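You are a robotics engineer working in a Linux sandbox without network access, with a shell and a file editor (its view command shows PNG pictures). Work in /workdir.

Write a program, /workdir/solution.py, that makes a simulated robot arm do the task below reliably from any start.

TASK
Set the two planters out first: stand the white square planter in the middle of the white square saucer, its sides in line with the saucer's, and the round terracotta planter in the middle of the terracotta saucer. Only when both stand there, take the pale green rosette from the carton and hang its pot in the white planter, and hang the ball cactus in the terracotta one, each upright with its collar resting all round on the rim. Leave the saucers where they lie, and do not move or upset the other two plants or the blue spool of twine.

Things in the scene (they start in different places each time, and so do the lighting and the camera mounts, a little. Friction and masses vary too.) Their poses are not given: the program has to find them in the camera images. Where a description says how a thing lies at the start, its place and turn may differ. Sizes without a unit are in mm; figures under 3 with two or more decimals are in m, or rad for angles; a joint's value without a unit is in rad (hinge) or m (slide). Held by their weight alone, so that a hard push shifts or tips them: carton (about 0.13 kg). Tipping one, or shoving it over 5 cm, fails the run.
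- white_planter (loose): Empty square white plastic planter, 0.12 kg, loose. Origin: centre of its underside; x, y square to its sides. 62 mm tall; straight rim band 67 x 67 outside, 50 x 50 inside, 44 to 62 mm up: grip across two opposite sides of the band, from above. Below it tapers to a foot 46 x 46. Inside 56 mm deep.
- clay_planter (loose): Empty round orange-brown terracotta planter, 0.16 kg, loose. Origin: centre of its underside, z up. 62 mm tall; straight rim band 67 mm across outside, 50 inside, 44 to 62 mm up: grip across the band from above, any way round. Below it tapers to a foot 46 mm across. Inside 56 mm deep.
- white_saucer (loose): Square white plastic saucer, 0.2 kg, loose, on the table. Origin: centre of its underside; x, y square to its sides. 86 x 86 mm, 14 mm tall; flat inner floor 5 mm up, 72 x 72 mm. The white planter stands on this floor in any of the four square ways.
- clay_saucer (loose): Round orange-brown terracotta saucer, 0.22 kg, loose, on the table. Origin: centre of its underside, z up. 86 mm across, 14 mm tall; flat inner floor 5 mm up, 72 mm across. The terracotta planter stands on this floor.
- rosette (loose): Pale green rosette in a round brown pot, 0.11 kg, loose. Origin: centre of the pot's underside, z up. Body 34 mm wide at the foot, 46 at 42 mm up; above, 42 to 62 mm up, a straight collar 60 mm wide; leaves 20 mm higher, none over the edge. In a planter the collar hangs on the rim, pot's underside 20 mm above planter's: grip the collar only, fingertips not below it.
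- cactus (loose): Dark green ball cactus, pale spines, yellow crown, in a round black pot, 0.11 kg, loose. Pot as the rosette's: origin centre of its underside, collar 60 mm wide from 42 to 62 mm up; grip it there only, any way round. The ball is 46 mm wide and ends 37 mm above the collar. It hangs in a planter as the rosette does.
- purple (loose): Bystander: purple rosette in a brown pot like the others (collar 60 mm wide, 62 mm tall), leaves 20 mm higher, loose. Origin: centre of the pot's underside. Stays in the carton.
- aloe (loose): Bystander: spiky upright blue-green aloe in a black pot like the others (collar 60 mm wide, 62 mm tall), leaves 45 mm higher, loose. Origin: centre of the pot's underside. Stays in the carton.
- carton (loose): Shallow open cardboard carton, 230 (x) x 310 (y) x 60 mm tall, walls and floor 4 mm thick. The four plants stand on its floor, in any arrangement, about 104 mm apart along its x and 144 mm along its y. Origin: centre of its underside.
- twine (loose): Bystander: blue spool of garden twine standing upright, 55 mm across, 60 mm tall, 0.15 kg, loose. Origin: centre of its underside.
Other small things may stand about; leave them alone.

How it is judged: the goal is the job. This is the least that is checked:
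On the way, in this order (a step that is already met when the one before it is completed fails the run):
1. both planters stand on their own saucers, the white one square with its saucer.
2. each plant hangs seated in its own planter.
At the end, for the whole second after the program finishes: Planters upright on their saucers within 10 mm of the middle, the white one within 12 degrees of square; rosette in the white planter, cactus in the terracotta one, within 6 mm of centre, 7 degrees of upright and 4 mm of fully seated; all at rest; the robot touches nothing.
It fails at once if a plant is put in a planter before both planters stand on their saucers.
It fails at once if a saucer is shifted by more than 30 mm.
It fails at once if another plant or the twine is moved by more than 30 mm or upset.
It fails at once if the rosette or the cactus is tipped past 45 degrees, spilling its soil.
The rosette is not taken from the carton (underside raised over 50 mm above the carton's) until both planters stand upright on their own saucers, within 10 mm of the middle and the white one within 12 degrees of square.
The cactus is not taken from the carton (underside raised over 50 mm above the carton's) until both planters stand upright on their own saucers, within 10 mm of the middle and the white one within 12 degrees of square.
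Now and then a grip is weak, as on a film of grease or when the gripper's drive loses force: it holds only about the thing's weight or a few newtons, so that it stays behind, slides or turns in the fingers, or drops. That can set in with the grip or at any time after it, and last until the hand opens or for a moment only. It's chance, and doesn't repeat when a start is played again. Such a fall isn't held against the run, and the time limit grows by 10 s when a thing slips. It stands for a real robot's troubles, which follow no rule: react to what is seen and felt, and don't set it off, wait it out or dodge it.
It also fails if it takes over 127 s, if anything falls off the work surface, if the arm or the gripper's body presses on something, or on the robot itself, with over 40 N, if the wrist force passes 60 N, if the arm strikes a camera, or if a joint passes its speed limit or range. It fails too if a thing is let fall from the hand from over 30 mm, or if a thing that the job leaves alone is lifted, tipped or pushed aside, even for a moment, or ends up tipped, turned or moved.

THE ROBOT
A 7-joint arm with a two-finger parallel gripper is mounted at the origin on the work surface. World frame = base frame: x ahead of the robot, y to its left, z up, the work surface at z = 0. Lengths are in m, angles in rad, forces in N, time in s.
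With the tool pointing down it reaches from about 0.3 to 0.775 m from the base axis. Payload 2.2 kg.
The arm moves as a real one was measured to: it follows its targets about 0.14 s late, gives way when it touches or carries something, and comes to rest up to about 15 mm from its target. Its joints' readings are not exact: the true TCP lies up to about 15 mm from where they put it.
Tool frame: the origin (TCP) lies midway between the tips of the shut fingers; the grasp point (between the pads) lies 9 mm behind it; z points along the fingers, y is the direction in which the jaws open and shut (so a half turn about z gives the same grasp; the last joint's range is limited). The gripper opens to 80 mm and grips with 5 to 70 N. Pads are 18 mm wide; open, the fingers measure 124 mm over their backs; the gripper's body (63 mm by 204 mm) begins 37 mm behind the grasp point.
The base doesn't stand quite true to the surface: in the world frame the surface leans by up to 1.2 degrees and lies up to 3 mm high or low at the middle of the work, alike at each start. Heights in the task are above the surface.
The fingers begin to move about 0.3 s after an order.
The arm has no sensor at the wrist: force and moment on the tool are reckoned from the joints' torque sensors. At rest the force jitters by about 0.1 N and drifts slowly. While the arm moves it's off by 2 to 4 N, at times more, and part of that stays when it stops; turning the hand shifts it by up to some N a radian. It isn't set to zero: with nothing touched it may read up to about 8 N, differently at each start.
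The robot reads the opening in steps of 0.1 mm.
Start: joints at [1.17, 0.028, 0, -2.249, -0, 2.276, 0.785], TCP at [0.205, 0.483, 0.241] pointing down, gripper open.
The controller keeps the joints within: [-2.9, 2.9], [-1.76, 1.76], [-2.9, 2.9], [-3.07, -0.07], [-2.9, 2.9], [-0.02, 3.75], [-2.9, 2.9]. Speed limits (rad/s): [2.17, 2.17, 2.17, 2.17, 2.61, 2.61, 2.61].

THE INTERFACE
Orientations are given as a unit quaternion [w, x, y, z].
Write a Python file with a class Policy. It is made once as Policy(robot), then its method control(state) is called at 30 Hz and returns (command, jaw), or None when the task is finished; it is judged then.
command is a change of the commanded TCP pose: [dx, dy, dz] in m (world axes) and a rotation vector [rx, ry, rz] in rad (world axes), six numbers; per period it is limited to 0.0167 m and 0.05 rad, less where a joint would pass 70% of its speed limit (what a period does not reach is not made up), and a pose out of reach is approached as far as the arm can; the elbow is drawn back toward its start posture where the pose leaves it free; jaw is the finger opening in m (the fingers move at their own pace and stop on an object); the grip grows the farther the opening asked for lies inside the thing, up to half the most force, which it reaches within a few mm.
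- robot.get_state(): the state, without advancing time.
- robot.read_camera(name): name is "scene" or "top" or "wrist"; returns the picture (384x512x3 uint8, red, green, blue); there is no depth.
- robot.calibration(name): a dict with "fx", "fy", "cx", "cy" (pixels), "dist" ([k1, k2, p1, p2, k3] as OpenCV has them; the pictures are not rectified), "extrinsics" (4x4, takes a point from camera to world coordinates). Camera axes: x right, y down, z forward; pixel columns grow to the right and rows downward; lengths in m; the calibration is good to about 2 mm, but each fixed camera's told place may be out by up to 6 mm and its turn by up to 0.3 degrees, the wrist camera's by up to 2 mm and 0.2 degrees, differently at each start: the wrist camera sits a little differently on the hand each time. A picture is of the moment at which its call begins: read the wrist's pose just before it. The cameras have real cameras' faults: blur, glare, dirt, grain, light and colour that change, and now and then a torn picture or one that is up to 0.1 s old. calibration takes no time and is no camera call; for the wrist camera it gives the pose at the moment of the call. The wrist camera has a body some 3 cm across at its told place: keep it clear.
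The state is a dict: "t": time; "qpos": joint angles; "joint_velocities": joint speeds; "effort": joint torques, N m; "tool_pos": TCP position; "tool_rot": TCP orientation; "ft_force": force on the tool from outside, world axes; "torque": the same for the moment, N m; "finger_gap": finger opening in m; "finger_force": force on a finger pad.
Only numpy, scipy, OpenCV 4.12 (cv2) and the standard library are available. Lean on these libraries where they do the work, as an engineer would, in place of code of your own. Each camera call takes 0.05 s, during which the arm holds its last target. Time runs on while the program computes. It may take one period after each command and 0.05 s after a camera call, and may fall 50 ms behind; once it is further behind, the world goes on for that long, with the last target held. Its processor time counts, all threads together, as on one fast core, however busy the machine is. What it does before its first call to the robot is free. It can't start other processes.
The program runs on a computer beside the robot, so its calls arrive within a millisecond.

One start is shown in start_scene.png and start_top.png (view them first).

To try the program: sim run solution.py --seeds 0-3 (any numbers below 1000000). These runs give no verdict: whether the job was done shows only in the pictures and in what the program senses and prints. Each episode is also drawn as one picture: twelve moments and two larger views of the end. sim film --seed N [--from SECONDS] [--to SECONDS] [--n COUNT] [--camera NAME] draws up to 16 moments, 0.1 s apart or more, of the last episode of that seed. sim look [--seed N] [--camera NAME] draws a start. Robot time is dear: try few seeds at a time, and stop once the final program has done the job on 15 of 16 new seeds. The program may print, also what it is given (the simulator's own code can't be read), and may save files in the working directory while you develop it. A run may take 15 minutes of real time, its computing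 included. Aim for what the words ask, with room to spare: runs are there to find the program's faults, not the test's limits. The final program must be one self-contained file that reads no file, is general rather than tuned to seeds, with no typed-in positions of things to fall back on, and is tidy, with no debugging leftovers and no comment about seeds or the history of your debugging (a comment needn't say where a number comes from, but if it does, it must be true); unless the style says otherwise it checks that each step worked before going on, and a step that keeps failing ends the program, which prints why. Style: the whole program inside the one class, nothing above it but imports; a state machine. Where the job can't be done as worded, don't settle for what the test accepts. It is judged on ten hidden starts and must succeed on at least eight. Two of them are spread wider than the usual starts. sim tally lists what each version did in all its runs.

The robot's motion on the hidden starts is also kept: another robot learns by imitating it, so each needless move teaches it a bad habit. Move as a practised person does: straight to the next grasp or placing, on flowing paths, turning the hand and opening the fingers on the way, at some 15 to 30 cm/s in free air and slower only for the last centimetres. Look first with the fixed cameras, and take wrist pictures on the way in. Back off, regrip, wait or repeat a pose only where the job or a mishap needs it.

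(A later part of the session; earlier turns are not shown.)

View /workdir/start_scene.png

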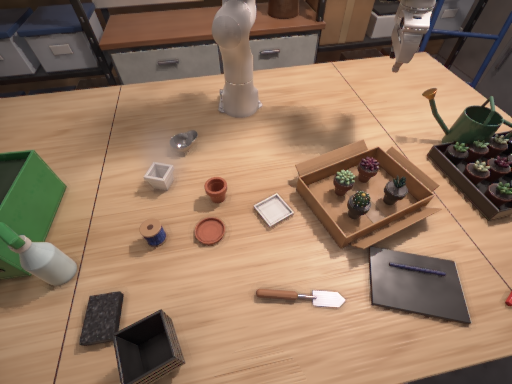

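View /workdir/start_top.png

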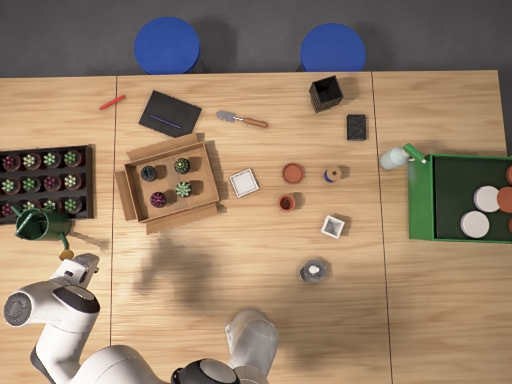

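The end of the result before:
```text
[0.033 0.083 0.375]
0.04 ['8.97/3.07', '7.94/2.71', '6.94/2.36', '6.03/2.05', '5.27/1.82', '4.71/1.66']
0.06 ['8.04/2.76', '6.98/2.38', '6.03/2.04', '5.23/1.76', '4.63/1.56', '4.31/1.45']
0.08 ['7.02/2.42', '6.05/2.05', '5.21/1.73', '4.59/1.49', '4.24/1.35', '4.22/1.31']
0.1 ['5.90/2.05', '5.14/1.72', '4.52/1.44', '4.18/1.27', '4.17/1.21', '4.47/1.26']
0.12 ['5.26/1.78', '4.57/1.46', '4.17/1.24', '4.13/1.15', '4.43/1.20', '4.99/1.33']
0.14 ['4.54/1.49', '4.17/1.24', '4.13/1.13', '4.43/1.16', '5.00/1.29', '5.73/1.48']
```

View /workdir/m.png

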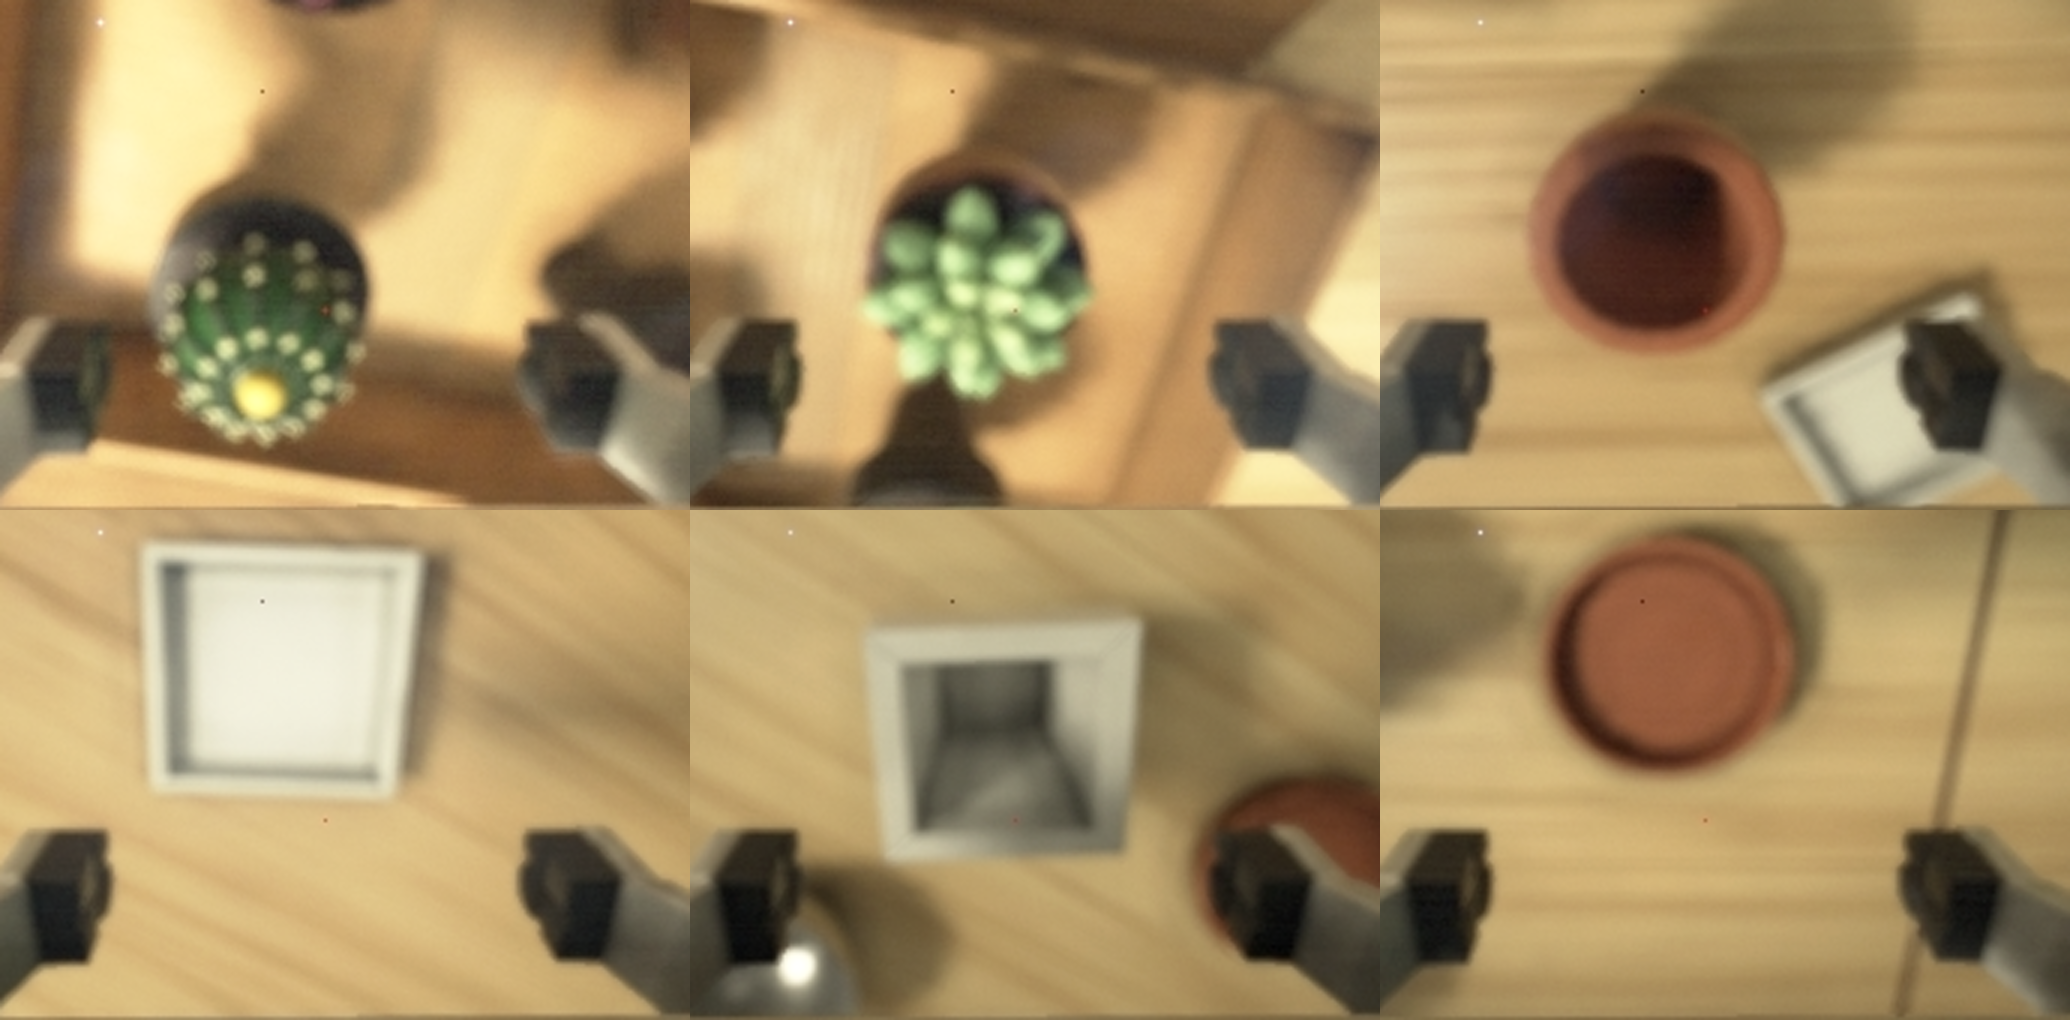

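```bash
cd /workdir; cat > wf.py <<'E'
import cv2,numpy as np,pickle,glob,time
from scipy.spatial.transform import Rotation
class W:
    # rings: (half width, top, bottom, channel)
    RINGS={'white_planter':[(.0335,.062,.044,0),(.025,.062,.062,1)],'clay_planter':[(.0335,.062,.044,0),(.025,.062,.062,1)],
           'white_saucer':[(.043,.014,.0,0)],'clay_saucer':[(.043,.014,.0,0)],'cactus':[(.030,.062,.042,0)],'rosette':[(.030,.062,.042,0)]}
    @staticmethod
    def pixels(cal,P):
        E=cal['extrinsics'];c=(P-E[:3,3])@E[:3,:3];d=np.maximum(c[...,2:],.01)
        return c[...,:2]/d*[cal['fx'],cal['fy']]+[cal['cx'],cal['cy']]
    @staticmethod
    def ring(square,n=48):
        if square:
            k=np.repeat(np.arange(4),n//4)*np.pi/2;t=np.tile(np.linspace(-.8,.8,n//4),4)
            nrm=np.c_[np.cos(k),np.sin(k)];return nrm+t[:,None]*nrm[:,::-1]*[-1,1],nrm
        k=np.arange(n)*2*np.pi/n;nrm=np.c_[np.cos(k),np.sin(k)];return nrm,nrm
    def mask(s,st,cal):
        Rt=Rotation.from_quat(st['tool_rot'],scalar_first=True).as_matrix();g=st['finger_gap']/2
        m=np.full((384,512),255,np.uint8)
        parts=[[(x,sg*(g+y),z) for x in(-.012,.012) for y,z in((-.002,.002),(.014,.002),(-.002,-.046),(.026,-.046))] for sg in(-1,1)]
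        for p in parts:
            cv2.fillConvexPoly(m,cv2.convexHull(s.pixels(cal,np.array(p)@Rt.T+st['tool_pos']).astype(np.int32)),0)
        m[300:]=0;m[:4]=0;m[:,:4]=0;m[:,-4:]=0
        return m
    def channels(s,name,im,cal,pose):
        im=cv2.GaussianBlur(cv2.medianBlur(im,3).astype('f'),(0,0),1.)
        ring=s.pixels(cal,np.c_[s.ring(False)[0]*.06,np.zeros(48)]+pose[:3]).astype(int)
        bg=np.median(im[ring[:,1].clip(0,299),ring[:,0].clip(0,511)],axis=0)+1
        w={'white':(-1,-1,2),'clay':(3,-3,0),'cactus':(-1.2,0,0),'rosette':(-.5,-.5,0)}[name.split('_')[0]]
        return cv2.transform(im,np.float32([w,(-1/3,-1/3,-1/3)])/bg)
    def outline(s,name,pose,cam):
        u,n=s.ring(name.startswith('white'));c,si=np.cos(pose[3]),np.sin(pose[3]);M=np.array([[c,si],[-si,c]]);u=u@M;n=n@M
        P=[];N=[];C=[]
        for r,top,bot,ch in s.RINGS[name]:
            facing=((cam[:2]-pose[:2]-r*u)*n).sum(1)>0
            p=np.c_[r*u,np.where(facing,bot,top)];keep=np.ones(len(u),bool)
            if name in('cactus','rosette'):
                d=cam[:2]-pose[:2];keep=n@d/np.linalg.norm(d)>-.2
            P.append(p[keep]);N.append(n[keep]);C.append(np.full(keep.sum(),ch))
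        N=np.vstack(N);return np.vstack(P),np.c_[-N[:,1],N[:,0],0*N[:,0]],np.concatenate(C)
    def fit(s,name,im,st,cal,pose0,wide):
        cam=cal['extrinsics'][:3,3];F=s.channels(name,im,cal,pose0);m=s.mask(st,cal);pose=np.array(pose0,float)
        def geom(pose):
            P,T,C=s.outline(name,pose,cam);u=s.pixels(cal,P+pose[:3]);t=s.pixels(cal,P+pose[:3]+T*1e-4)-u
            n=t[:,::-1]*[-1,1];n/=np.linalg.norm(n,axis=1)[:,None]
            return P,C,u,n
        def samp(img,q):
            return cv2.remap(img,q.astype('f'),None,cv2.INTER_LINEAR)
        def resp(q,n,C):
            d=samp(F,q-n[:,None])-samp(F,q+n[:,None]);d=d[np.arange(len(C)),:,C]/2
            return d*(samp(m,q)>250)
        if wide:
            P,C,u,n=geom(pose);a=np.arange(-.027,.028,.0015)
            S=np.stack(np.meshgrid(a,a,[0.]),-1).reshape(-1,3);best=-9
            sh=s.pixels(cal,pose[:3]+P.mean(0)+S)-s.pixels(cal,pose[:3]+P.mean(0))
            sc=np.tanh(resp(u[:,None]+sh,n,C)/.05).sum(0);pose[:3]+=S[sc.argmax()]
        start=pose.copy();prior=1/np.array([.02,.02,.015,.2])
        for rng in(8,5,3.5,3.5):
            P,C,u,n=geom(pose);t=np.arange(-rng,rng+.1,.5)
            d=resp(u[:,None]+n[:,None]*t[:,None],n,C);k=(d*np.exp(-.5*(t/rng)**2)).argmax(1).clip(1,len(t)-2);i=np.arange(len(k))
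            for _ in range(2):k=(k+(d[i,k+1]>d[i,k])-1*(d[i,k-1]>d[i,k])).clip(1,len(t)-2)
            a,b,c=d[i,k-1],d[i,k],d[i,k+1];vis=(d!=0).mean(1)>.9
            ok=vis&(b>.012)&(b>=a)&(b>=c);r=t[k]+.25*(a-c)/np.minimum(a-2*b+c,-1e-9)*ok
            D=np.stack([np.broadcast_to(e,P.shape) for e in np.eye(3)]+[np.c_[-P[:,1],P[:,0],0*P[:,0]]])
            J=((s.pixels(cal,P+pose[:3]+D*1e-4)-u)*n).sum(2).T/1e-4
            dx=np.zeros(4)
            for sc in(rng/2,rng/3,1.,1.):
                w=ok*np.minimum(b/.04,1)/(1+((r-J@dx)/sc)**2)**2
                H=J.T@(J*w[:,None])/4+np.diag(prior**2);dx=np.linalg.solve(H,J.T@(w*r)/4+prior**2*(start-pose))
            pose+=dx
        inl=ok&(abs(r-J@dx)<1.5)
        s.dbg=(geom(pose)[2],u+n*r[:,None],inl,ok)
        return pose,np.sqrt(np.diag(np.linalg.inv(H))),inl.sum(),vis.sum()
if __name__=='__main__':
    np.set_printoptions(precision=1,suppress=True,linewidth=200)
    d=pickle.load(open(sorted(glob.glob('data/p1*'))[-1],'rb'));w=W();ims=[]
    for tag,st,cal,im in d['pics']:
        n=tag.replace('_mv','')
        if n not in w.RINGS:n='clay_saucer'
        o=d['obj'][n];p0=np.array([o[0],o[1],.004*(n in('cactus','rosette')),o[2]],float)
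        t=time.time();p,sd,a,b=w.fit(n,im,st,cal,p0,True)
        print(tag,st['tool_pos']*1e3,(p-p0)*[1e3,1e3,1e3,57],sd*[1e3,1e3,1e3,57],a,b,'%.0fms'%((time.time()-t)*1e3))
        if not tag.endswith('mv'):
            u,q,inl,ok=w.dbg;o=cv2.resize(im,None,fx=3,fy=3)
            for x in u:cv2.circle(o,tuple((x*3+1).astype(int).tolist()),1,(0,0,255),-1)
            for x,k in zip(q[ok],inl[ok]):cv2.circle(o,tuple((x*3+1).astype(int).tolist()),1,(0,255,0) if k else (255,0,0),-1)
            ims.append(o[400:900,550:1050])
    cv2.imwrite('m.png',np.vstack([np.hstack(ims[i:i+4]) for i in range(0,12,4)])[...,::-1])
E
python3 wf.py
```

View /workdir/m.png

```text
cactus_mv [314.3 420.4 197.9] [-14.   -0.1  -0.5  -0. ] [ 0.7  1.5  6.4 11.4] 26 27 18ms
cactus_mv [353.9 393.8 178.1] [-16.9   1.9  -2.5  -0. ] [ 0.7  0.8  6.1 11.4] 25 27 14ms
cactus_mv [384.4 377.4 165.5] [-19.6   4.1  -4.8  -0. ] [ 1.3  0.8  6.4 11.4] 21 27 15ms
cactus [396.8 373.1 159.9] [-22.    5.5  -2.4  -0. ] [ 1.9  0.8  6.8 11.4] 22 27 16ms
cactus_mv [398.8 374.7 136.4] [-22.8   5.5  -0.2   0. ] [ 1.9  0.8  6.1 11.4] 18 27 16ms
cactus [398.3 374.  103. ] [-24.2   6.    1.4  -0. ] [ 2.   0.8  5.2 11.4] 12 27 15ms
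rosette_mv [434.  327.  151.9] [-8.8  1.3  1.3 -0. ] [ 3.   3.9 12.8 11.4] 14 27 15ms
rosette [472.7 241.4 153.1] [-15.1   2.5  -7.4  -0. ] [ 1.7  0.8  5.7 11.4] 18 27 15ms
rosette_mv [466.8 239.8 135.7] [-14.7   2.7  -5.5   0. ] [ 1.4  0.7  4.5 11.4] 19 27 14ms
rosette [465.2 238.5 103.1] [-19.    2.7   2.7   0. ] [ 1.5  0.7  4.  11.4] 18 27 14ms
clay_planter_mv [587.3  45.  162.3] [-1.8  5.2 -6.9 -0. ] [ 0.5  1.3  1.6 11.4] 87 96 25ms
clay_planter_mv [628.1 -15.3 161.1] [-4.   9.3 -3.8 -0. ] [ 0.3  0.8  1.6 11.4] 96 96 25ms
clay_planter_mv [662.6 -67.4 160.8] [-5.1 10.6 -3.4  0. ] [ 0.5  0.5  1.7 11.4] 87 96 24ms
clay_planter_mv [ 687.4 -103.4  159.3] [-6.1 11.6 -3.4 -0. ] [ 0.7  0.4  1.8 11.4] 88 96 24ms
clay_planter [ 700.4 -111.1  157.5] [-6.8 11.6 -4.1 -0. ] [ 0.9  0.4  1.9 11.4] 89 96 25ms
clay_planter_mv [ 698.2 -109.9  134.5] [-6.7 11.6 -3.2 -0. ] [ 0.8  0.4  1.5 11.4] 88 96 26ms
clay_planter [ 698.8 -109.2   97.8] [-5.8 11.3 -1.5 -0. ] [ 0.7  0.3  1.  11.4] 86 96 26ms
white_saucer_mv [ 674.2 -155.2  149.9] [-2.2 12.5  9.9 -3.3] [1.6 0.9 3.  1.4] 36 48 20ms
white_saucer_mv [ 623.3 -205.2  151.5] [-2.4 12.2  4.5 -2.9] [1.1 0.7 2.8 1.3] 48 48 17ms
white_saucer [ 601.4 -212.   153.6] [-1.6 12.7  4.7 -2.8] [0.8 0.6 2.1 1.1] 48 48 18ms
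white_saucer_mv [ 596.3 -210.1  135.6] [-1.5 12.9  4.6 -2.9] [0.7 0.6 1.9 1. ] 48 48 18ms
white_saucer [ 594.7 -209.5   97.5] [-1.8 12.9  3.3 -2.9] [0.6 0.5 1.3 0.8] 48 48 17ms
white_planter_mv [ 493.4 -241.9  148.7] [-2.9  2.3 -3.1  0.8] [7.2 3.1 8.8 2.6] 37 37 26ms
white_planter_mv [ 416.4 -252.6  152.4] [-0.5  2.  -1.8  2.2] [1.3 0.7 2.  1.3] 78 89 26ms
white_planter [ 361.4 -255.6  154.1] [-0.4  2.5 -1.1  1.7] [0.8 0.6 1.8 1.1] 74 96 23ms
white_planter_mv [ 357.1 -253.4  138.2] [-0.2  2.7 -1.1  1.6] [0.7 0.5 1.5 1. ] 77 96 24ms
white_planter [ 354.4 -252.4   98.7] [-0.1  2.9 -1.8  1.5] [0.6 0.4 1.  0.9] 80 96 25ms
clay_saucer_mv [ 350.7 -308.4  164.3] [  0.5   1.  -11.8   0. ] [ 1.1  2.1  3.3 11.4] 44 48 18ms
clay_saucer_mv [ 346.2 -378.5  163.3] [ 2.3  7.1 -5.2 -0. ] [ 1.   0.9  2.7 11.4] 45 48 16ms
clay_saucer [ 349.6 -406.3  157.2] [ 2.1  7.8 -5.3  0. ] [ 0.9  0.6  2.4 11.4] 48 48 16ms
clay_saucer_mv [ 348.8 -404.8  137.6] [ 2.   7.9 -5.5 -0. ] [ 0.9  0.6  2.1 11.4] 48 48 16ms
clay_saucer [ 348.5 -404.3   98.3] [ 2.6  7.9 -5.   0. ] [ 0.8  0.5  1.5 11.4] 46 48 16ms
shut_mv [ 356.3 -410.8  157.1] [ 1.5  7.9 -6.   0. ] [ 1.   0.6  2.5 11.4] 48 48 18ms
shut [ 356.3 -409.9  156.9] [ 1.9  7.8 -5.7 -0. ] [ 1.   0.7  2.6 11.4] 48 48 18ms
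60_mv [ 356.4 -409.8  156.9] [ 2.   8.  -4.3  0. ] [ 1.   0.6  2.5 11.4] 48 48 18ms
60 [ 356.6 -409.6  156.8] [ 2.   7.7 -5.2 -0. ] [ 1.   0.6  2.5 11.4] 48 48 17ms
```

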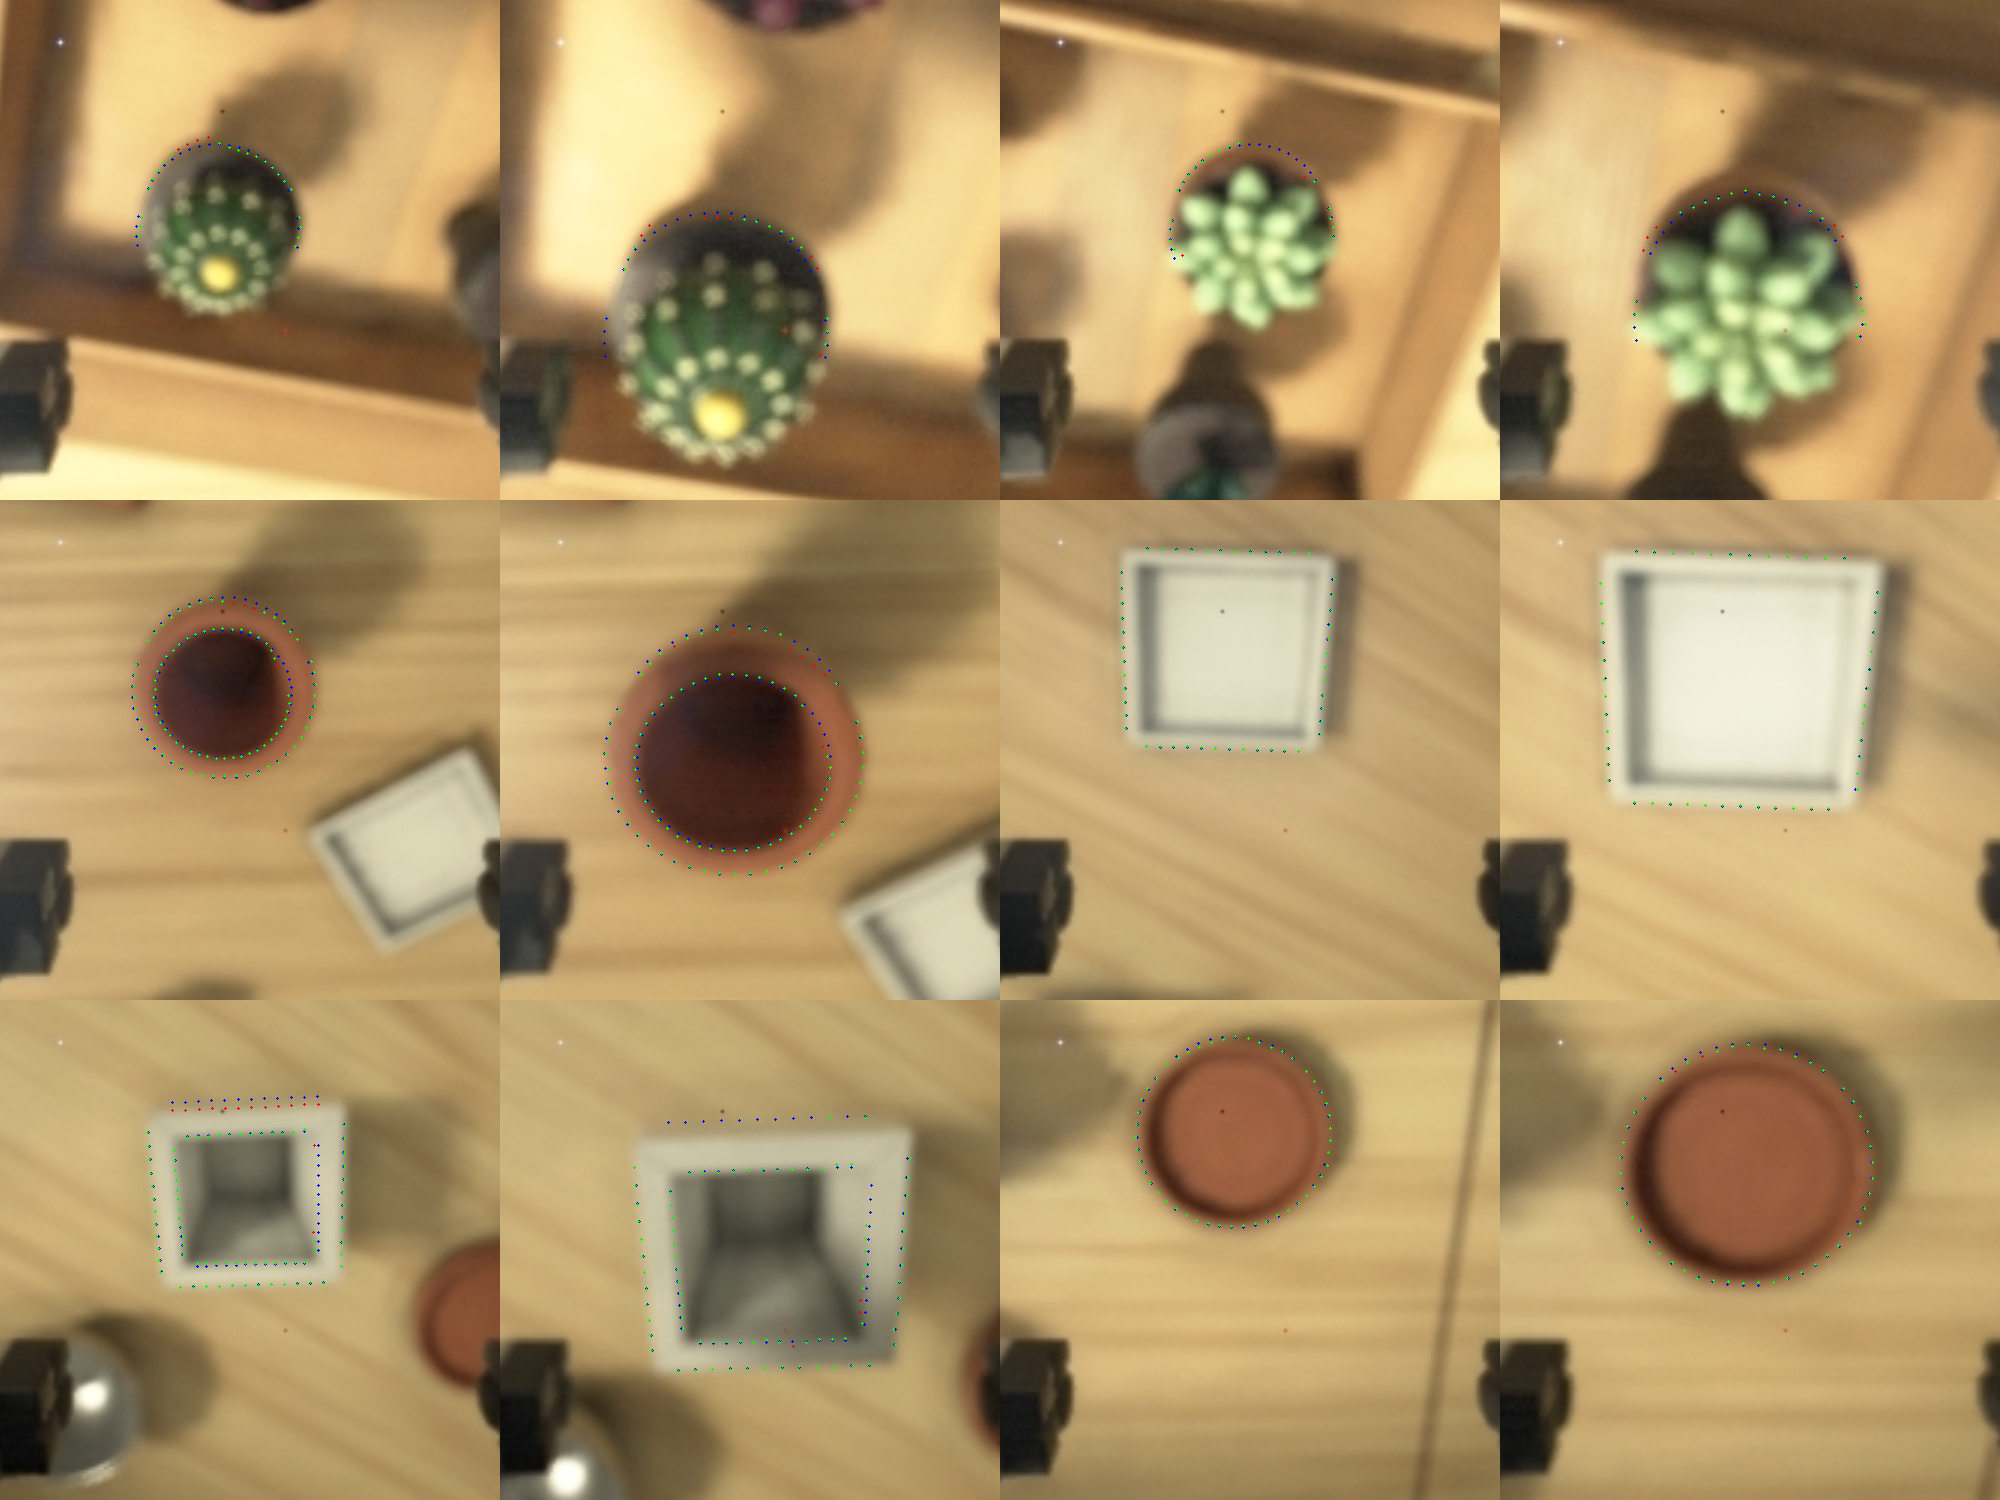

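```bash
cd /workdir; python3 - <<'E'
s=open('wf.py').read()
s=s.replace("'cactus':[(.030,.062,.042,0)],'rosette':[(.030,.062,.042,0)]}","'cactus':[(.030,.062,.042,0),(.005,CZ,CZ,1)],'rosette':[(RR,RZ,RZ,0)]}")
s=s.replace("class W:","import os\nGAM,CZ,RR,RZ=map(float,os.environ['A'].split())\nclass W:")
a=s.index("    def channels");b=s.index("    def outline")
s=s[:a]+'''    def channels(s,name,im,cal,pose):
        im=cv2.medianBlur(im,3)
        ring=s.pixels(cal,np.c_[s.ring(False)[0]*.06,np.zeros(48)]+pose[:3]).astype(int)
        im=cv2.GaussianBlur(cv2.LUT(im,(255*(np.arange(256)/255)**(GAM if name!='rosette' else 1)).astype('f')),(0,0),1.)
        bg=np.median(im[ring[:,1].clip(0,299),ring[:,0].clip(0,511)],axis=0)+1
        if name=='rosette':
            g=cv2.transform(im,np.float32([[-.7,1,-.3]])/bg)
            near=cv2.fillConvexPoly(np.zeros(g.shape,np.uint8),s.pixels(cal,np.c_[s.ring(False)[0]*.055,np.full(48,.072)]+pose[:3]).astype(np.int32),1)>0
            m=cv2.morphologyEx((g>.4*np.percentile(g[near],95)).astype(np.uint8),cv2.MORPH_CLOSE,np.ones((5,5)))
            n,lab=cv2.connectedComponents(m);k=np.bincount(lab[near])[1:].argmax()+1
            h=cv2.fillConvexPoly(np.zeros(g.shape,'f'),cv2.convexHull(cv2.findNonZero((lab==k).astype(np.uint8))),1)
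            h=cv2.GaussianBlur(h,(0,0),2);return np.dstack([h,h])
        dark=(-1/3,-1/3,-1/3)
        w={'white':[(-1,-1,2),dark],'clay':[(3,-3,0),dark],'cactus':[np.array([-2,1,1])*bg/bg[0],(1,0,0)]}[name.split('_')[0]]
        return cv2.transform(im,np.float32(w)/bg/GAM)
'''+s[b:]
s=s.replace("if name in('cactus','rosette'):\n                d=","if name=='cactus' and ch==0:\n                d=").replace("np.arange(-.027,.028,.0015)","np.arange(-.036,.037,.002)")
s=s.replace("p0,True)","p0,True)\n        if not tag.endswith('mv') or 1:pass").replace("print(tag,","if 'shut' not in tag and '60' not in tag:print(tag,")
open('wf.py','w').write(s)
E
A="1 .097 .028 .072" python3 wf.py | cut -c1-100; A="2.2 .097 .028 .072" python3 wf.py| cut -c1-100
```

View /workdir/m.png

```text
cactus_mv [314.3 420.4 197.9] [-14.4  -3.3 -14.4  -0. ] [ 0.5  1.4  3.6 11.4] 71 75 27ms
cactus_mv [353.9 393.8 178.1] [-17.6   1.6  -8.5   0. ] [ 0.6  0.7  3.2 11.4] 75 75 22ms
cactus_mv [384.4 377.4 165.5] [-21.1   4.2  -9.1  -0. ] [ 1.2  0.4  3.  11.4] 71 75 24ms
cactus [396.8 373.1 159.9] [-22.2   4.8  -9.1   0. ] [ 1.5  0.4  2.9 11.4] 70 75 26ms
cactus_mv [398.8 374.7 136.4] [-22.5   4.8  -7.3  -0. ] [ 1.5  0.3  2.3 11.4] 66 75 26ms
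cactus [398.3 374.  103. ] [-22.8   4.8  -4.9  -0. ] [ 1.6  0.3  1.8 11.4] 53 75 22ms
rosette_mv [434.  327.  151.9] [-13.7   3.3  -3.9   0. ] [ 1.8  7.3 11.2 11.4] 14 32 21ms
rosette [472.7 241.4 153.1] [-16.6   2.2 -10.4   0. ] [ 1.5  0.7  3.  11.4] 41 48 20ms
rosette_mv [466.8 239.8 135.7] [-16.3   2.2 -10.3  -0. ] [ 1.3  0.6  2.6 11.4] 39 48 21ms
rosette [465.2 238.5 103.1] [-14.1   3.4  -1.7  -0. ] [ 1.1  0.5  1.5 11.4] 37 48 20ms
clay_planter_mv [587.3  45.  162.3] [-1.8  5.2 -6.8 -0. ] [ 0.5  1.3  1.6 11.4] 86 96 29ms
clay_planter_mv [628.1 -15.3 161.1] [-4.   9.4 -3.7 -0. ] [ 0.4  0.9  1.6 11.4] 94 96 30ms
clay_planter_mv [662.6 -67.4 160.8] [-5.1 10.6 -3.4  0. ] [ 0.5  0.5  1.7 11.4] 88 96 25ms
clay_planter_mv [ 687.4 -103.4  159.3] [-6.1 11.6 -3.4 -0. ] [ 0.7  0.4  1.8 11.4] 88 96 26ms
clay_planter [ 700.4 -111.1  157.5] [-6.8 11.6 -4.1 -0. ] [ 0.9  0.4  1.9 11.4] 89 96 24ms
clay_planter_mv [ 698.2 -109.9  134.5] [-6.7 11.6 -3.2 -0. ] [ 0.8  0.4  1.5 11.4] 88 96 22ms
clay_planter [ 698.8 -109.2   97.8] [-5.8 11.3 -1.5 -0. ] [ 0.7  0.3  1.  11.4] 86 96 20ms
white_saucer_mv [ 674.2 -155.2  149.9] [-2.2 12.5  9.9 -3.3] [1.6 0.9 3.  1.4] 36 48 15ms
white_saucer_mv [ 623.3 -205.2  151.5] [-2.4 12.2  4.5 -3. ] [1.1 0.7 2.7 1.3] 48 48 14ms
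white_saucer [ 601.4 -212.   153.6] [-1.6 12.8  4.8 -2.9] [0.8 0.6 2.1 1.1] 48 48 14ms
white_saucer_mv [ 596.3 -210.1  135.6] [-1.5 12.9  4.6 -2.9] [0.7 0.6 1.9 1. ] 48 48 13ms
white_saucer [ 594.7 -209.5   97.5] [-1.8 12.9  3.4 -2.9] [0.6 0.5 1.3 0.8] 48 48 14ms
white_planter_mv [ 493.4 -241.9  148.7] [-3.1  2.4 -3.3  0.5] [7.2 3.1 8.8 2.4] 37 37 19ms
white_planter_mv [ 416.4 -252.6  152.4] [-0.5  2.  -1.7  2.1] [1.3 0.7 2.  1.3] 78 89 20ms
white_planter [ 361.4 -255.6  154.1] [-0.4  2.5 -1.1  1.7] [0.8 0.6 1.8 1.1] 74 96 21ms
white_planter_mv [ 357.1 -253.4  138.2] [-0.1  2.7 -1.   1.7] [0.7 0.5 1.6 1. ] 76 96 23ms
white_planter [ 354.4 -252.4   98.7] [-0.1  2.9 -1.8  1.5] [0.6 0.4 1.  0.9] 81 96 23ms
clay_saucer_mv [ 350.7 -308.4  164.3] [  0.7   1.2 -11.5   0. ] [ 1.1  2.1  3.3 11.4] 40 48 15ms
clay_saucer_mv [ 346.2 -378.5  163.3] [ 2.3  7.  -5.2  0. ] [ 1.   0.9  2.8 11.4] 44 48 15ms
clay_saucer [ 349.6 -406.3  157.2] [ 2.1  7.8 -5.3  0. ] [ 0.9  0.6  2.5 11.4] 48 48 14ms
clay_saucer_mv [ 348.8 -404.8  137.6] [ 2.1  7.9 -5.4 -0. ] [ 0.9  0.6  2.1 11.4] 47 48 14ms
clay_saucer [ 348.5 -404.3   98.3] [ 2.7  7.9 -4.9  0. ] [ 0.8  0.5  1.5 11.4] 45 48 14ms
cactus_mv [314.3 420.4 197.9] [-13.9   0.2  -6.7   0. ] [ 0.6  1.4  4.1 11.4] 55 75 29ms
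cactus_mv [353.9 393.8 178.1] [-16.4   2.5  -6.8   0. ] [ 0.7  0.8  3.5 11.4] 53 75 18ms
cactus_mv [384.4 377.4 165.5] [-19.7   4.4  -6.3  -0. ] [ 1.3  0.4  3.2 11.4] 70 75 19ms
cactus [396.8 373.1 159.9] [-20.6   5.   -6.4  -0. ] [ 1.6  0.4  3.1 11.4] 69 75 20ms
cactus_mv [398.8 374.7 136.4] [-21.1   5.1  -5.2  -0. ] [ 1.5  0.4  2.4 11.4] 68 75 20ms
cactus [398.3 374.  103. ] [-21.2   5.1  -3.2   0. ] [ 1.4  0.3  1.6 11.4] 61 75 19ms
rosette_mv [434.  327.  151.9] [-13.7   3.3  -3.9   0. ] [ 1.8  7.3 11.2 11.4] 14 32 22ms
rosette [472.7 241.4 153.1] [-16.6   2.2 -10.4   0. ] [ 1.5  0.7  3.  11.4] 41 48 19ms
rosette_mv [466.8 239.8 135.7] [-16.3   2.2 -10.3  -0. ] [ 1.3  0.6  2.6 11.4] 39 48 20ms
rosette [465.2 238.5 103.1] [-14.1   3.4  -1.7  -0. ] [ 1.1  0.5  1.5 11.4] 37 48 19ms
clay_planter_mv [587.3  45.  162.3] [-3.6  9.8 -1.2  0. ] [ 0.7  1.7  1.9 11.4] 78 96 22ms
clay_planter_mv [628.1 -15.3 161.1] [-4.2 11.3 -0.1 -0. ] [ 0.4  0.9  1.7 11.4] 81 96 24ms
clay_planter_mv [662.6 -67.4 160.8] [-4.9 11.3 -1.2  0. ] [ 0.6  0.6  1.8 11.4] 86 96 22ms
clay_planter_mv [ 687.4 -103.4  159.3] [-5.9 11.9 -1.2  0. ] [ 0.7  0.4  1.8 11.4] 91 96 22ms
clay_planter [ 700.4 -111.1  157.5] [-5.5 11.7 -0.4 -0. ] [ 1.   0.4  2.  11.4] 87 96 23ms
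clay_planter_mv [ 698.2 -109.9  134.5] [-5.4 11.7 -0.1  0. ] [ 0.9  0.4  1.6 11.4] 86 96 23ms
clay_planter [ 698.8 -109.2   97.8] [-5.8 11.2 -0.8 -0. ] [ 0.7  0.3  1.  11.4] 79 96 23ms
white_saucer_mv [ 674.2 -155.2  149.9] [-5.6 11.5  5.9 -3.4] [1.7 1.  3.1 1.4] 36 48 13ms
white_saucer_mv [ 623.3 -205.2  151.5] [-4.1 12.   1.4 -3.4] [1.1 0.7 2.7 1.3] 47 48 17ms
white_saucer [ 601.4 -212.   153.6] [-2.7 12.6  2.  -2.9] [0.8 0.6 2.1 1.1] 48 48 18ms
white_saucer_mv [ 596.3 -210.1  135.6] [-2.5 12.8  1.9 -2.7] [0.7 0.6 1.8 1. ] 48 48 17ms
white_saucer [ 594.7 -209.5   97.5] [-2.7 12.7  1.3 -3. ] [0.6 0.5 1.3 0.8] 48 48 17ms
white_planter_mv [ 493.4 -241.9  148.7] [-4.5  3.3 -4.5  0.4] [7.7 3.5 9.5 2.6] 26 37 24ms
white_planter_mv [ 416.4 -252.6  152.4] [-0.7  2.5 -2.4  1.7] [1.4 0.7 2.  1.2] 73 88 23ms
white_planter [ 361.4 -255.6  154.1] [-0.7  2.6 -2.4  1.6] [0.7 0.5 1.7 1. ] 78 96 22ms
white_planter_mv [ 357.1 -253.4  138.2] [-0.5  2.8 -2.   1.6] [0.7 0.5 1.5 1. ] 80 96 24ms
white_planter [ 354.4 -252.4   98.7] [-0.1  3.1 -1.7  1.3] [0.5 0.4 1.  0.9] 80 96 21ms
clay_saucer_mv [ 350.7 -308.4  164.3] [ 0.7  3.8 -5.2  0. ] [ 1.   1.7  3.  11.4] 47 48 14ms
clay_saucer_mv [ 346.2 -378.5  163.3] [ 2.1  8.2 -0.6  0. ] [ 0.9  0.8  2.5 11.4] 48 48 17ms
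clay_saucer [ 349.6 -406.3  157.2] [ 2.4  8.7 -0.2  0. ] [ 0.8  0.6  2.2 11.4] 48 48 17ms
clay_saucer_mv [ 348.8 -404.8  137.6] [ 2.4  8.8 -0.8  0. ] [ 0.8  0.5  1.9 11.4] 48 48 17ms
clay_saucer [ 348.5 -404.3   98.3] [ 2.2  8.7 -2.  -0. ] [ 0.7  0.5  1.4 11.4] 48 48 16ms
```

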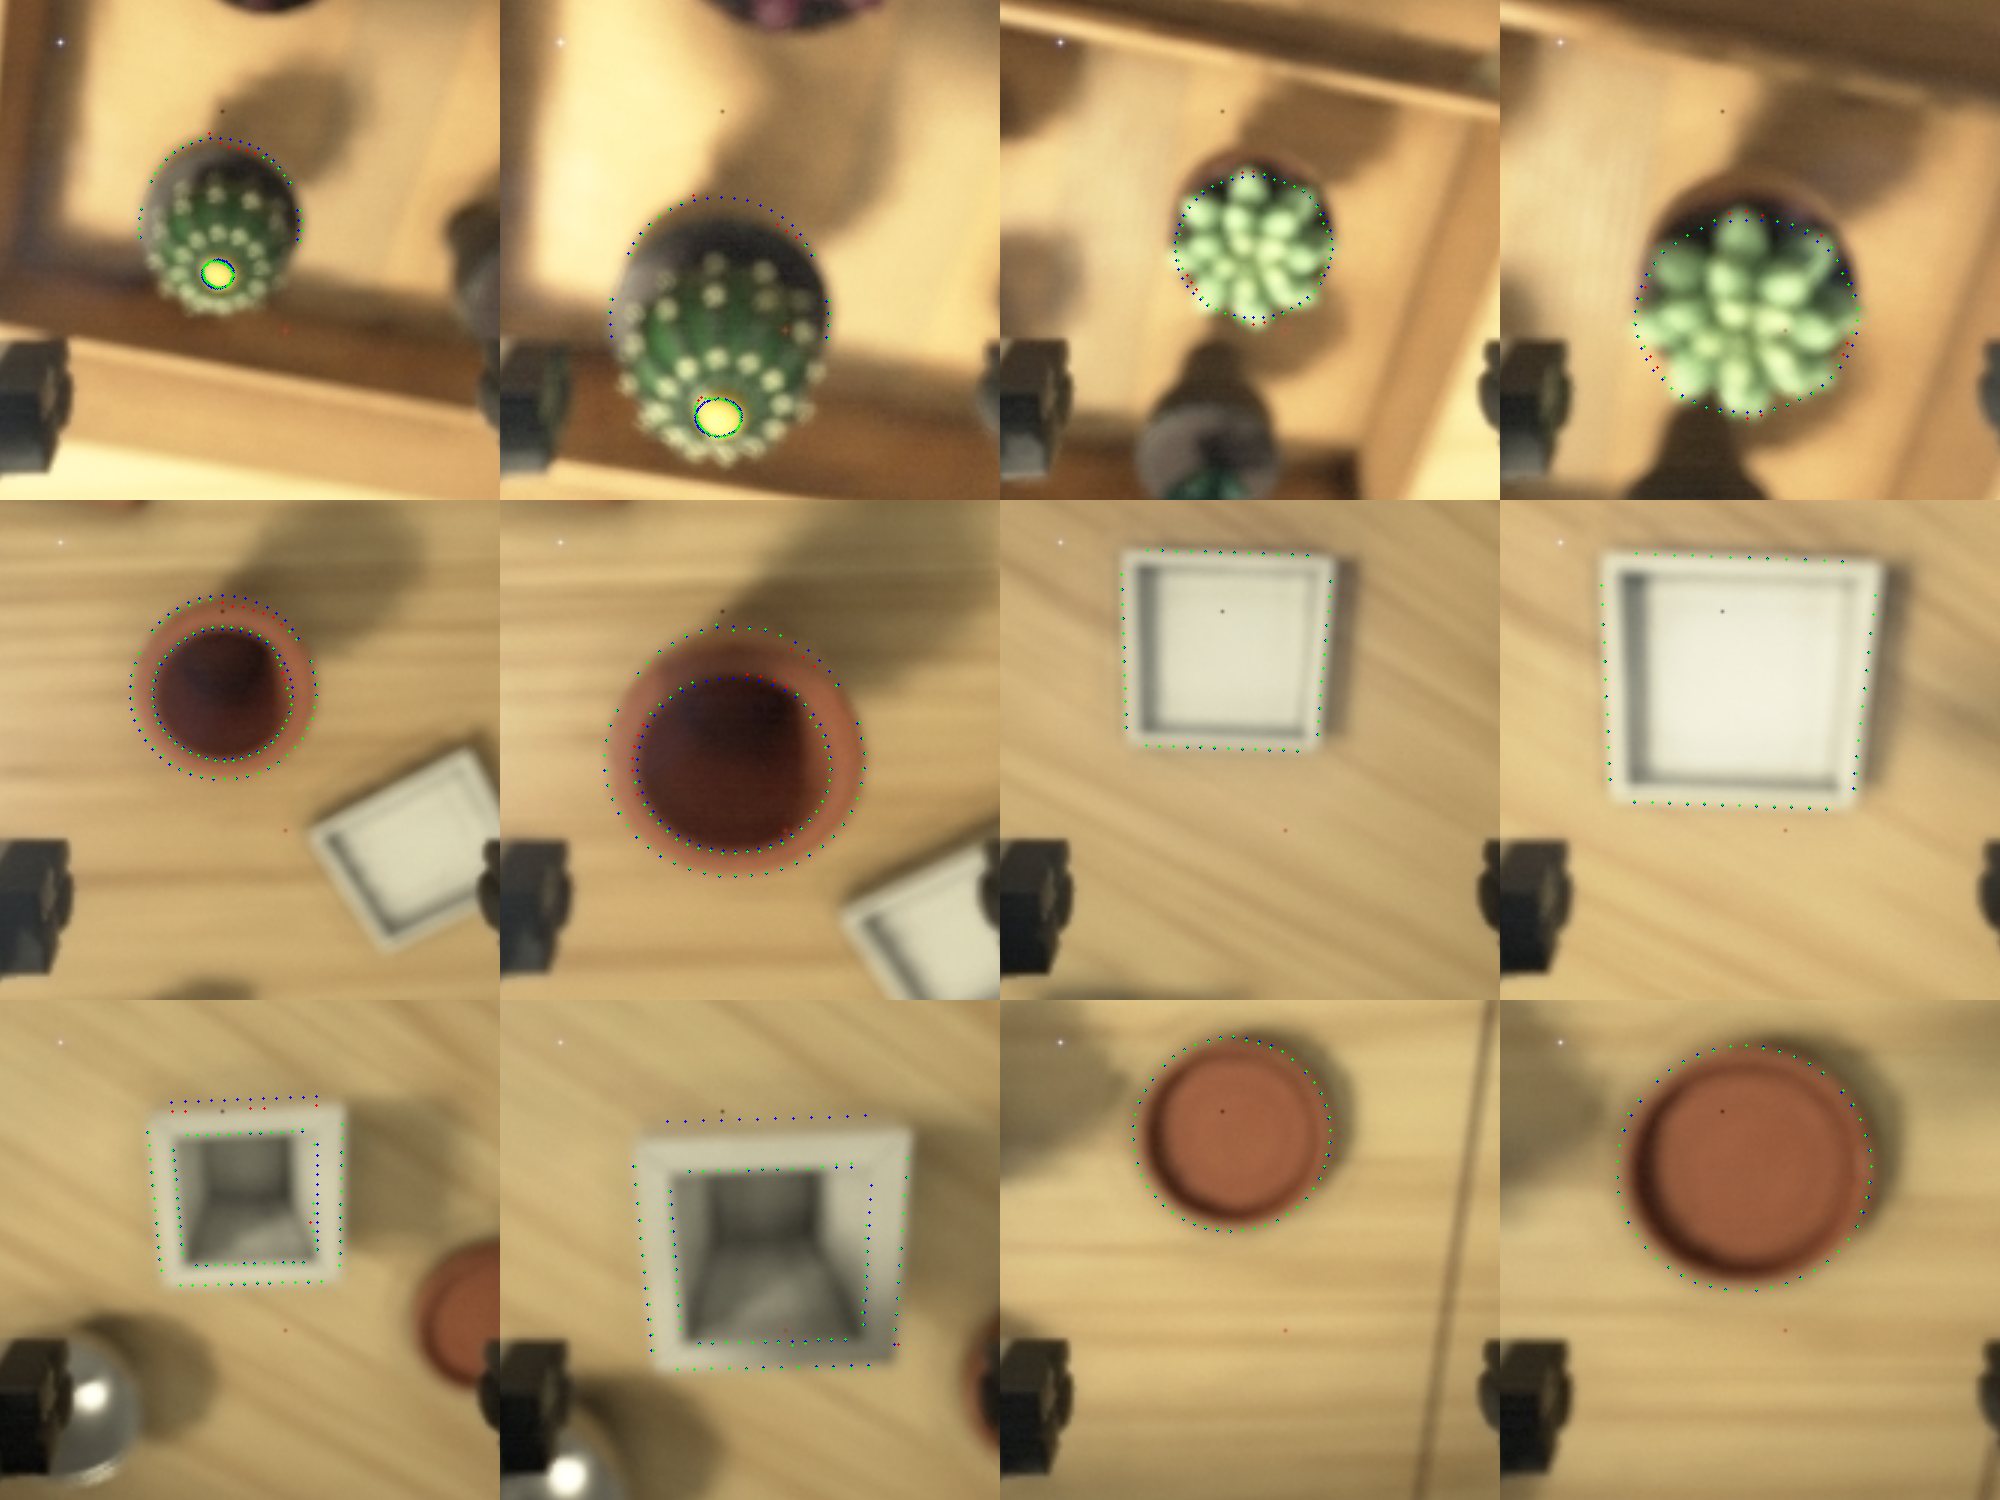

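```bash
cd /workdir; cat > v3.py <<'E'
import os;os.environ['A']="2.2 .097 .028 .072"
from wf import *
np.set_printoptions(precision=1,suppress=True)
d=pickle.load(open(sorted(glob.glob('data/p1*'))[-1],'rb'));w=W();A=[];B=[];L=[]
for tag,st,cal,im in d['pics']:
    if not tag.startswith('cactus'):continue
    u=w.pixels(cal,np.array([.379,.385,.096])).astype(int)
    p=im[u[1]-14:u[1]+15,u[0]-14:u[0]+15].astype('f');y=p[...,0]-p[...,2]*.9;y=cv2.GaussianBlur(y,(0,0),1)
    l=cv2.connectedComponents((y>.6*y.max()).astype('u1'))[1];m=cv2.moments(((l==l.flat[y.argmax()])*y))
    c=u-14+[m['m10']/m['m00'],m['m01']/m['m00']];E=cal['extrinsics'];r=E[:3,:3]@[(c[0]-cal['cx'])/cal['fx'],(c[1]-cal['cy'])/cal['fy'],1];r/=np.linalg.norm(r)
    M=np.eye(3)-np.outer(r,r);A.append(M);B.append(M@E[:3,3]);L.append((cal,im))
    print((E[:3,3]+r*(.096-E[2,3])/r[2])*1e3)
for k in(0,3):
  X=np.linalg.lstsq(np.vstack(A[k:]),np.hstack(B[k:]),rcond=None)[0];print(X*1e3)
ims=[]
for cal,im in (L[0],L[3],L[5]):
    u=w.pixels(cal,X-[0,0,.03]).astype(int);o=(255*(im[u[1]-60:u[1]+60,u[0]-55:u[0]+55]/255)**.6).astype('u1');o=cv2.resize(o,None,fx=6,fy=6,interpolation=2)
    for r,z,col in((.03,-.037,(0,0,255)),(.03,-.057,(0,255,0)),(.017,-.099,(255,0,0))):
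        for q in w.pixels(cal,X+np.c_[w.ring(False)[0]*r,np.full(48,z)]):cv2.circle(o,tuple(((q-u+[55,60])*6+2.5).astype(int).tolist()),1,col,-1)
    ims.append(o)
cv2.imwrite('m.png',np.hstack(ims)[...,::-1])
E
python3 v3.py
```

View /workdir/m.png

```text
[384.7 380.9  96. ]
[382.9 382.4  96. ]
[380.8 384.3  96. ]
[380.2 384.6  96. ]
[379.2 384.6  96. ]
[377.8 384.9  96. ]
[384.3 384.5 103.7]
[383.7 384.7 102.7]
```

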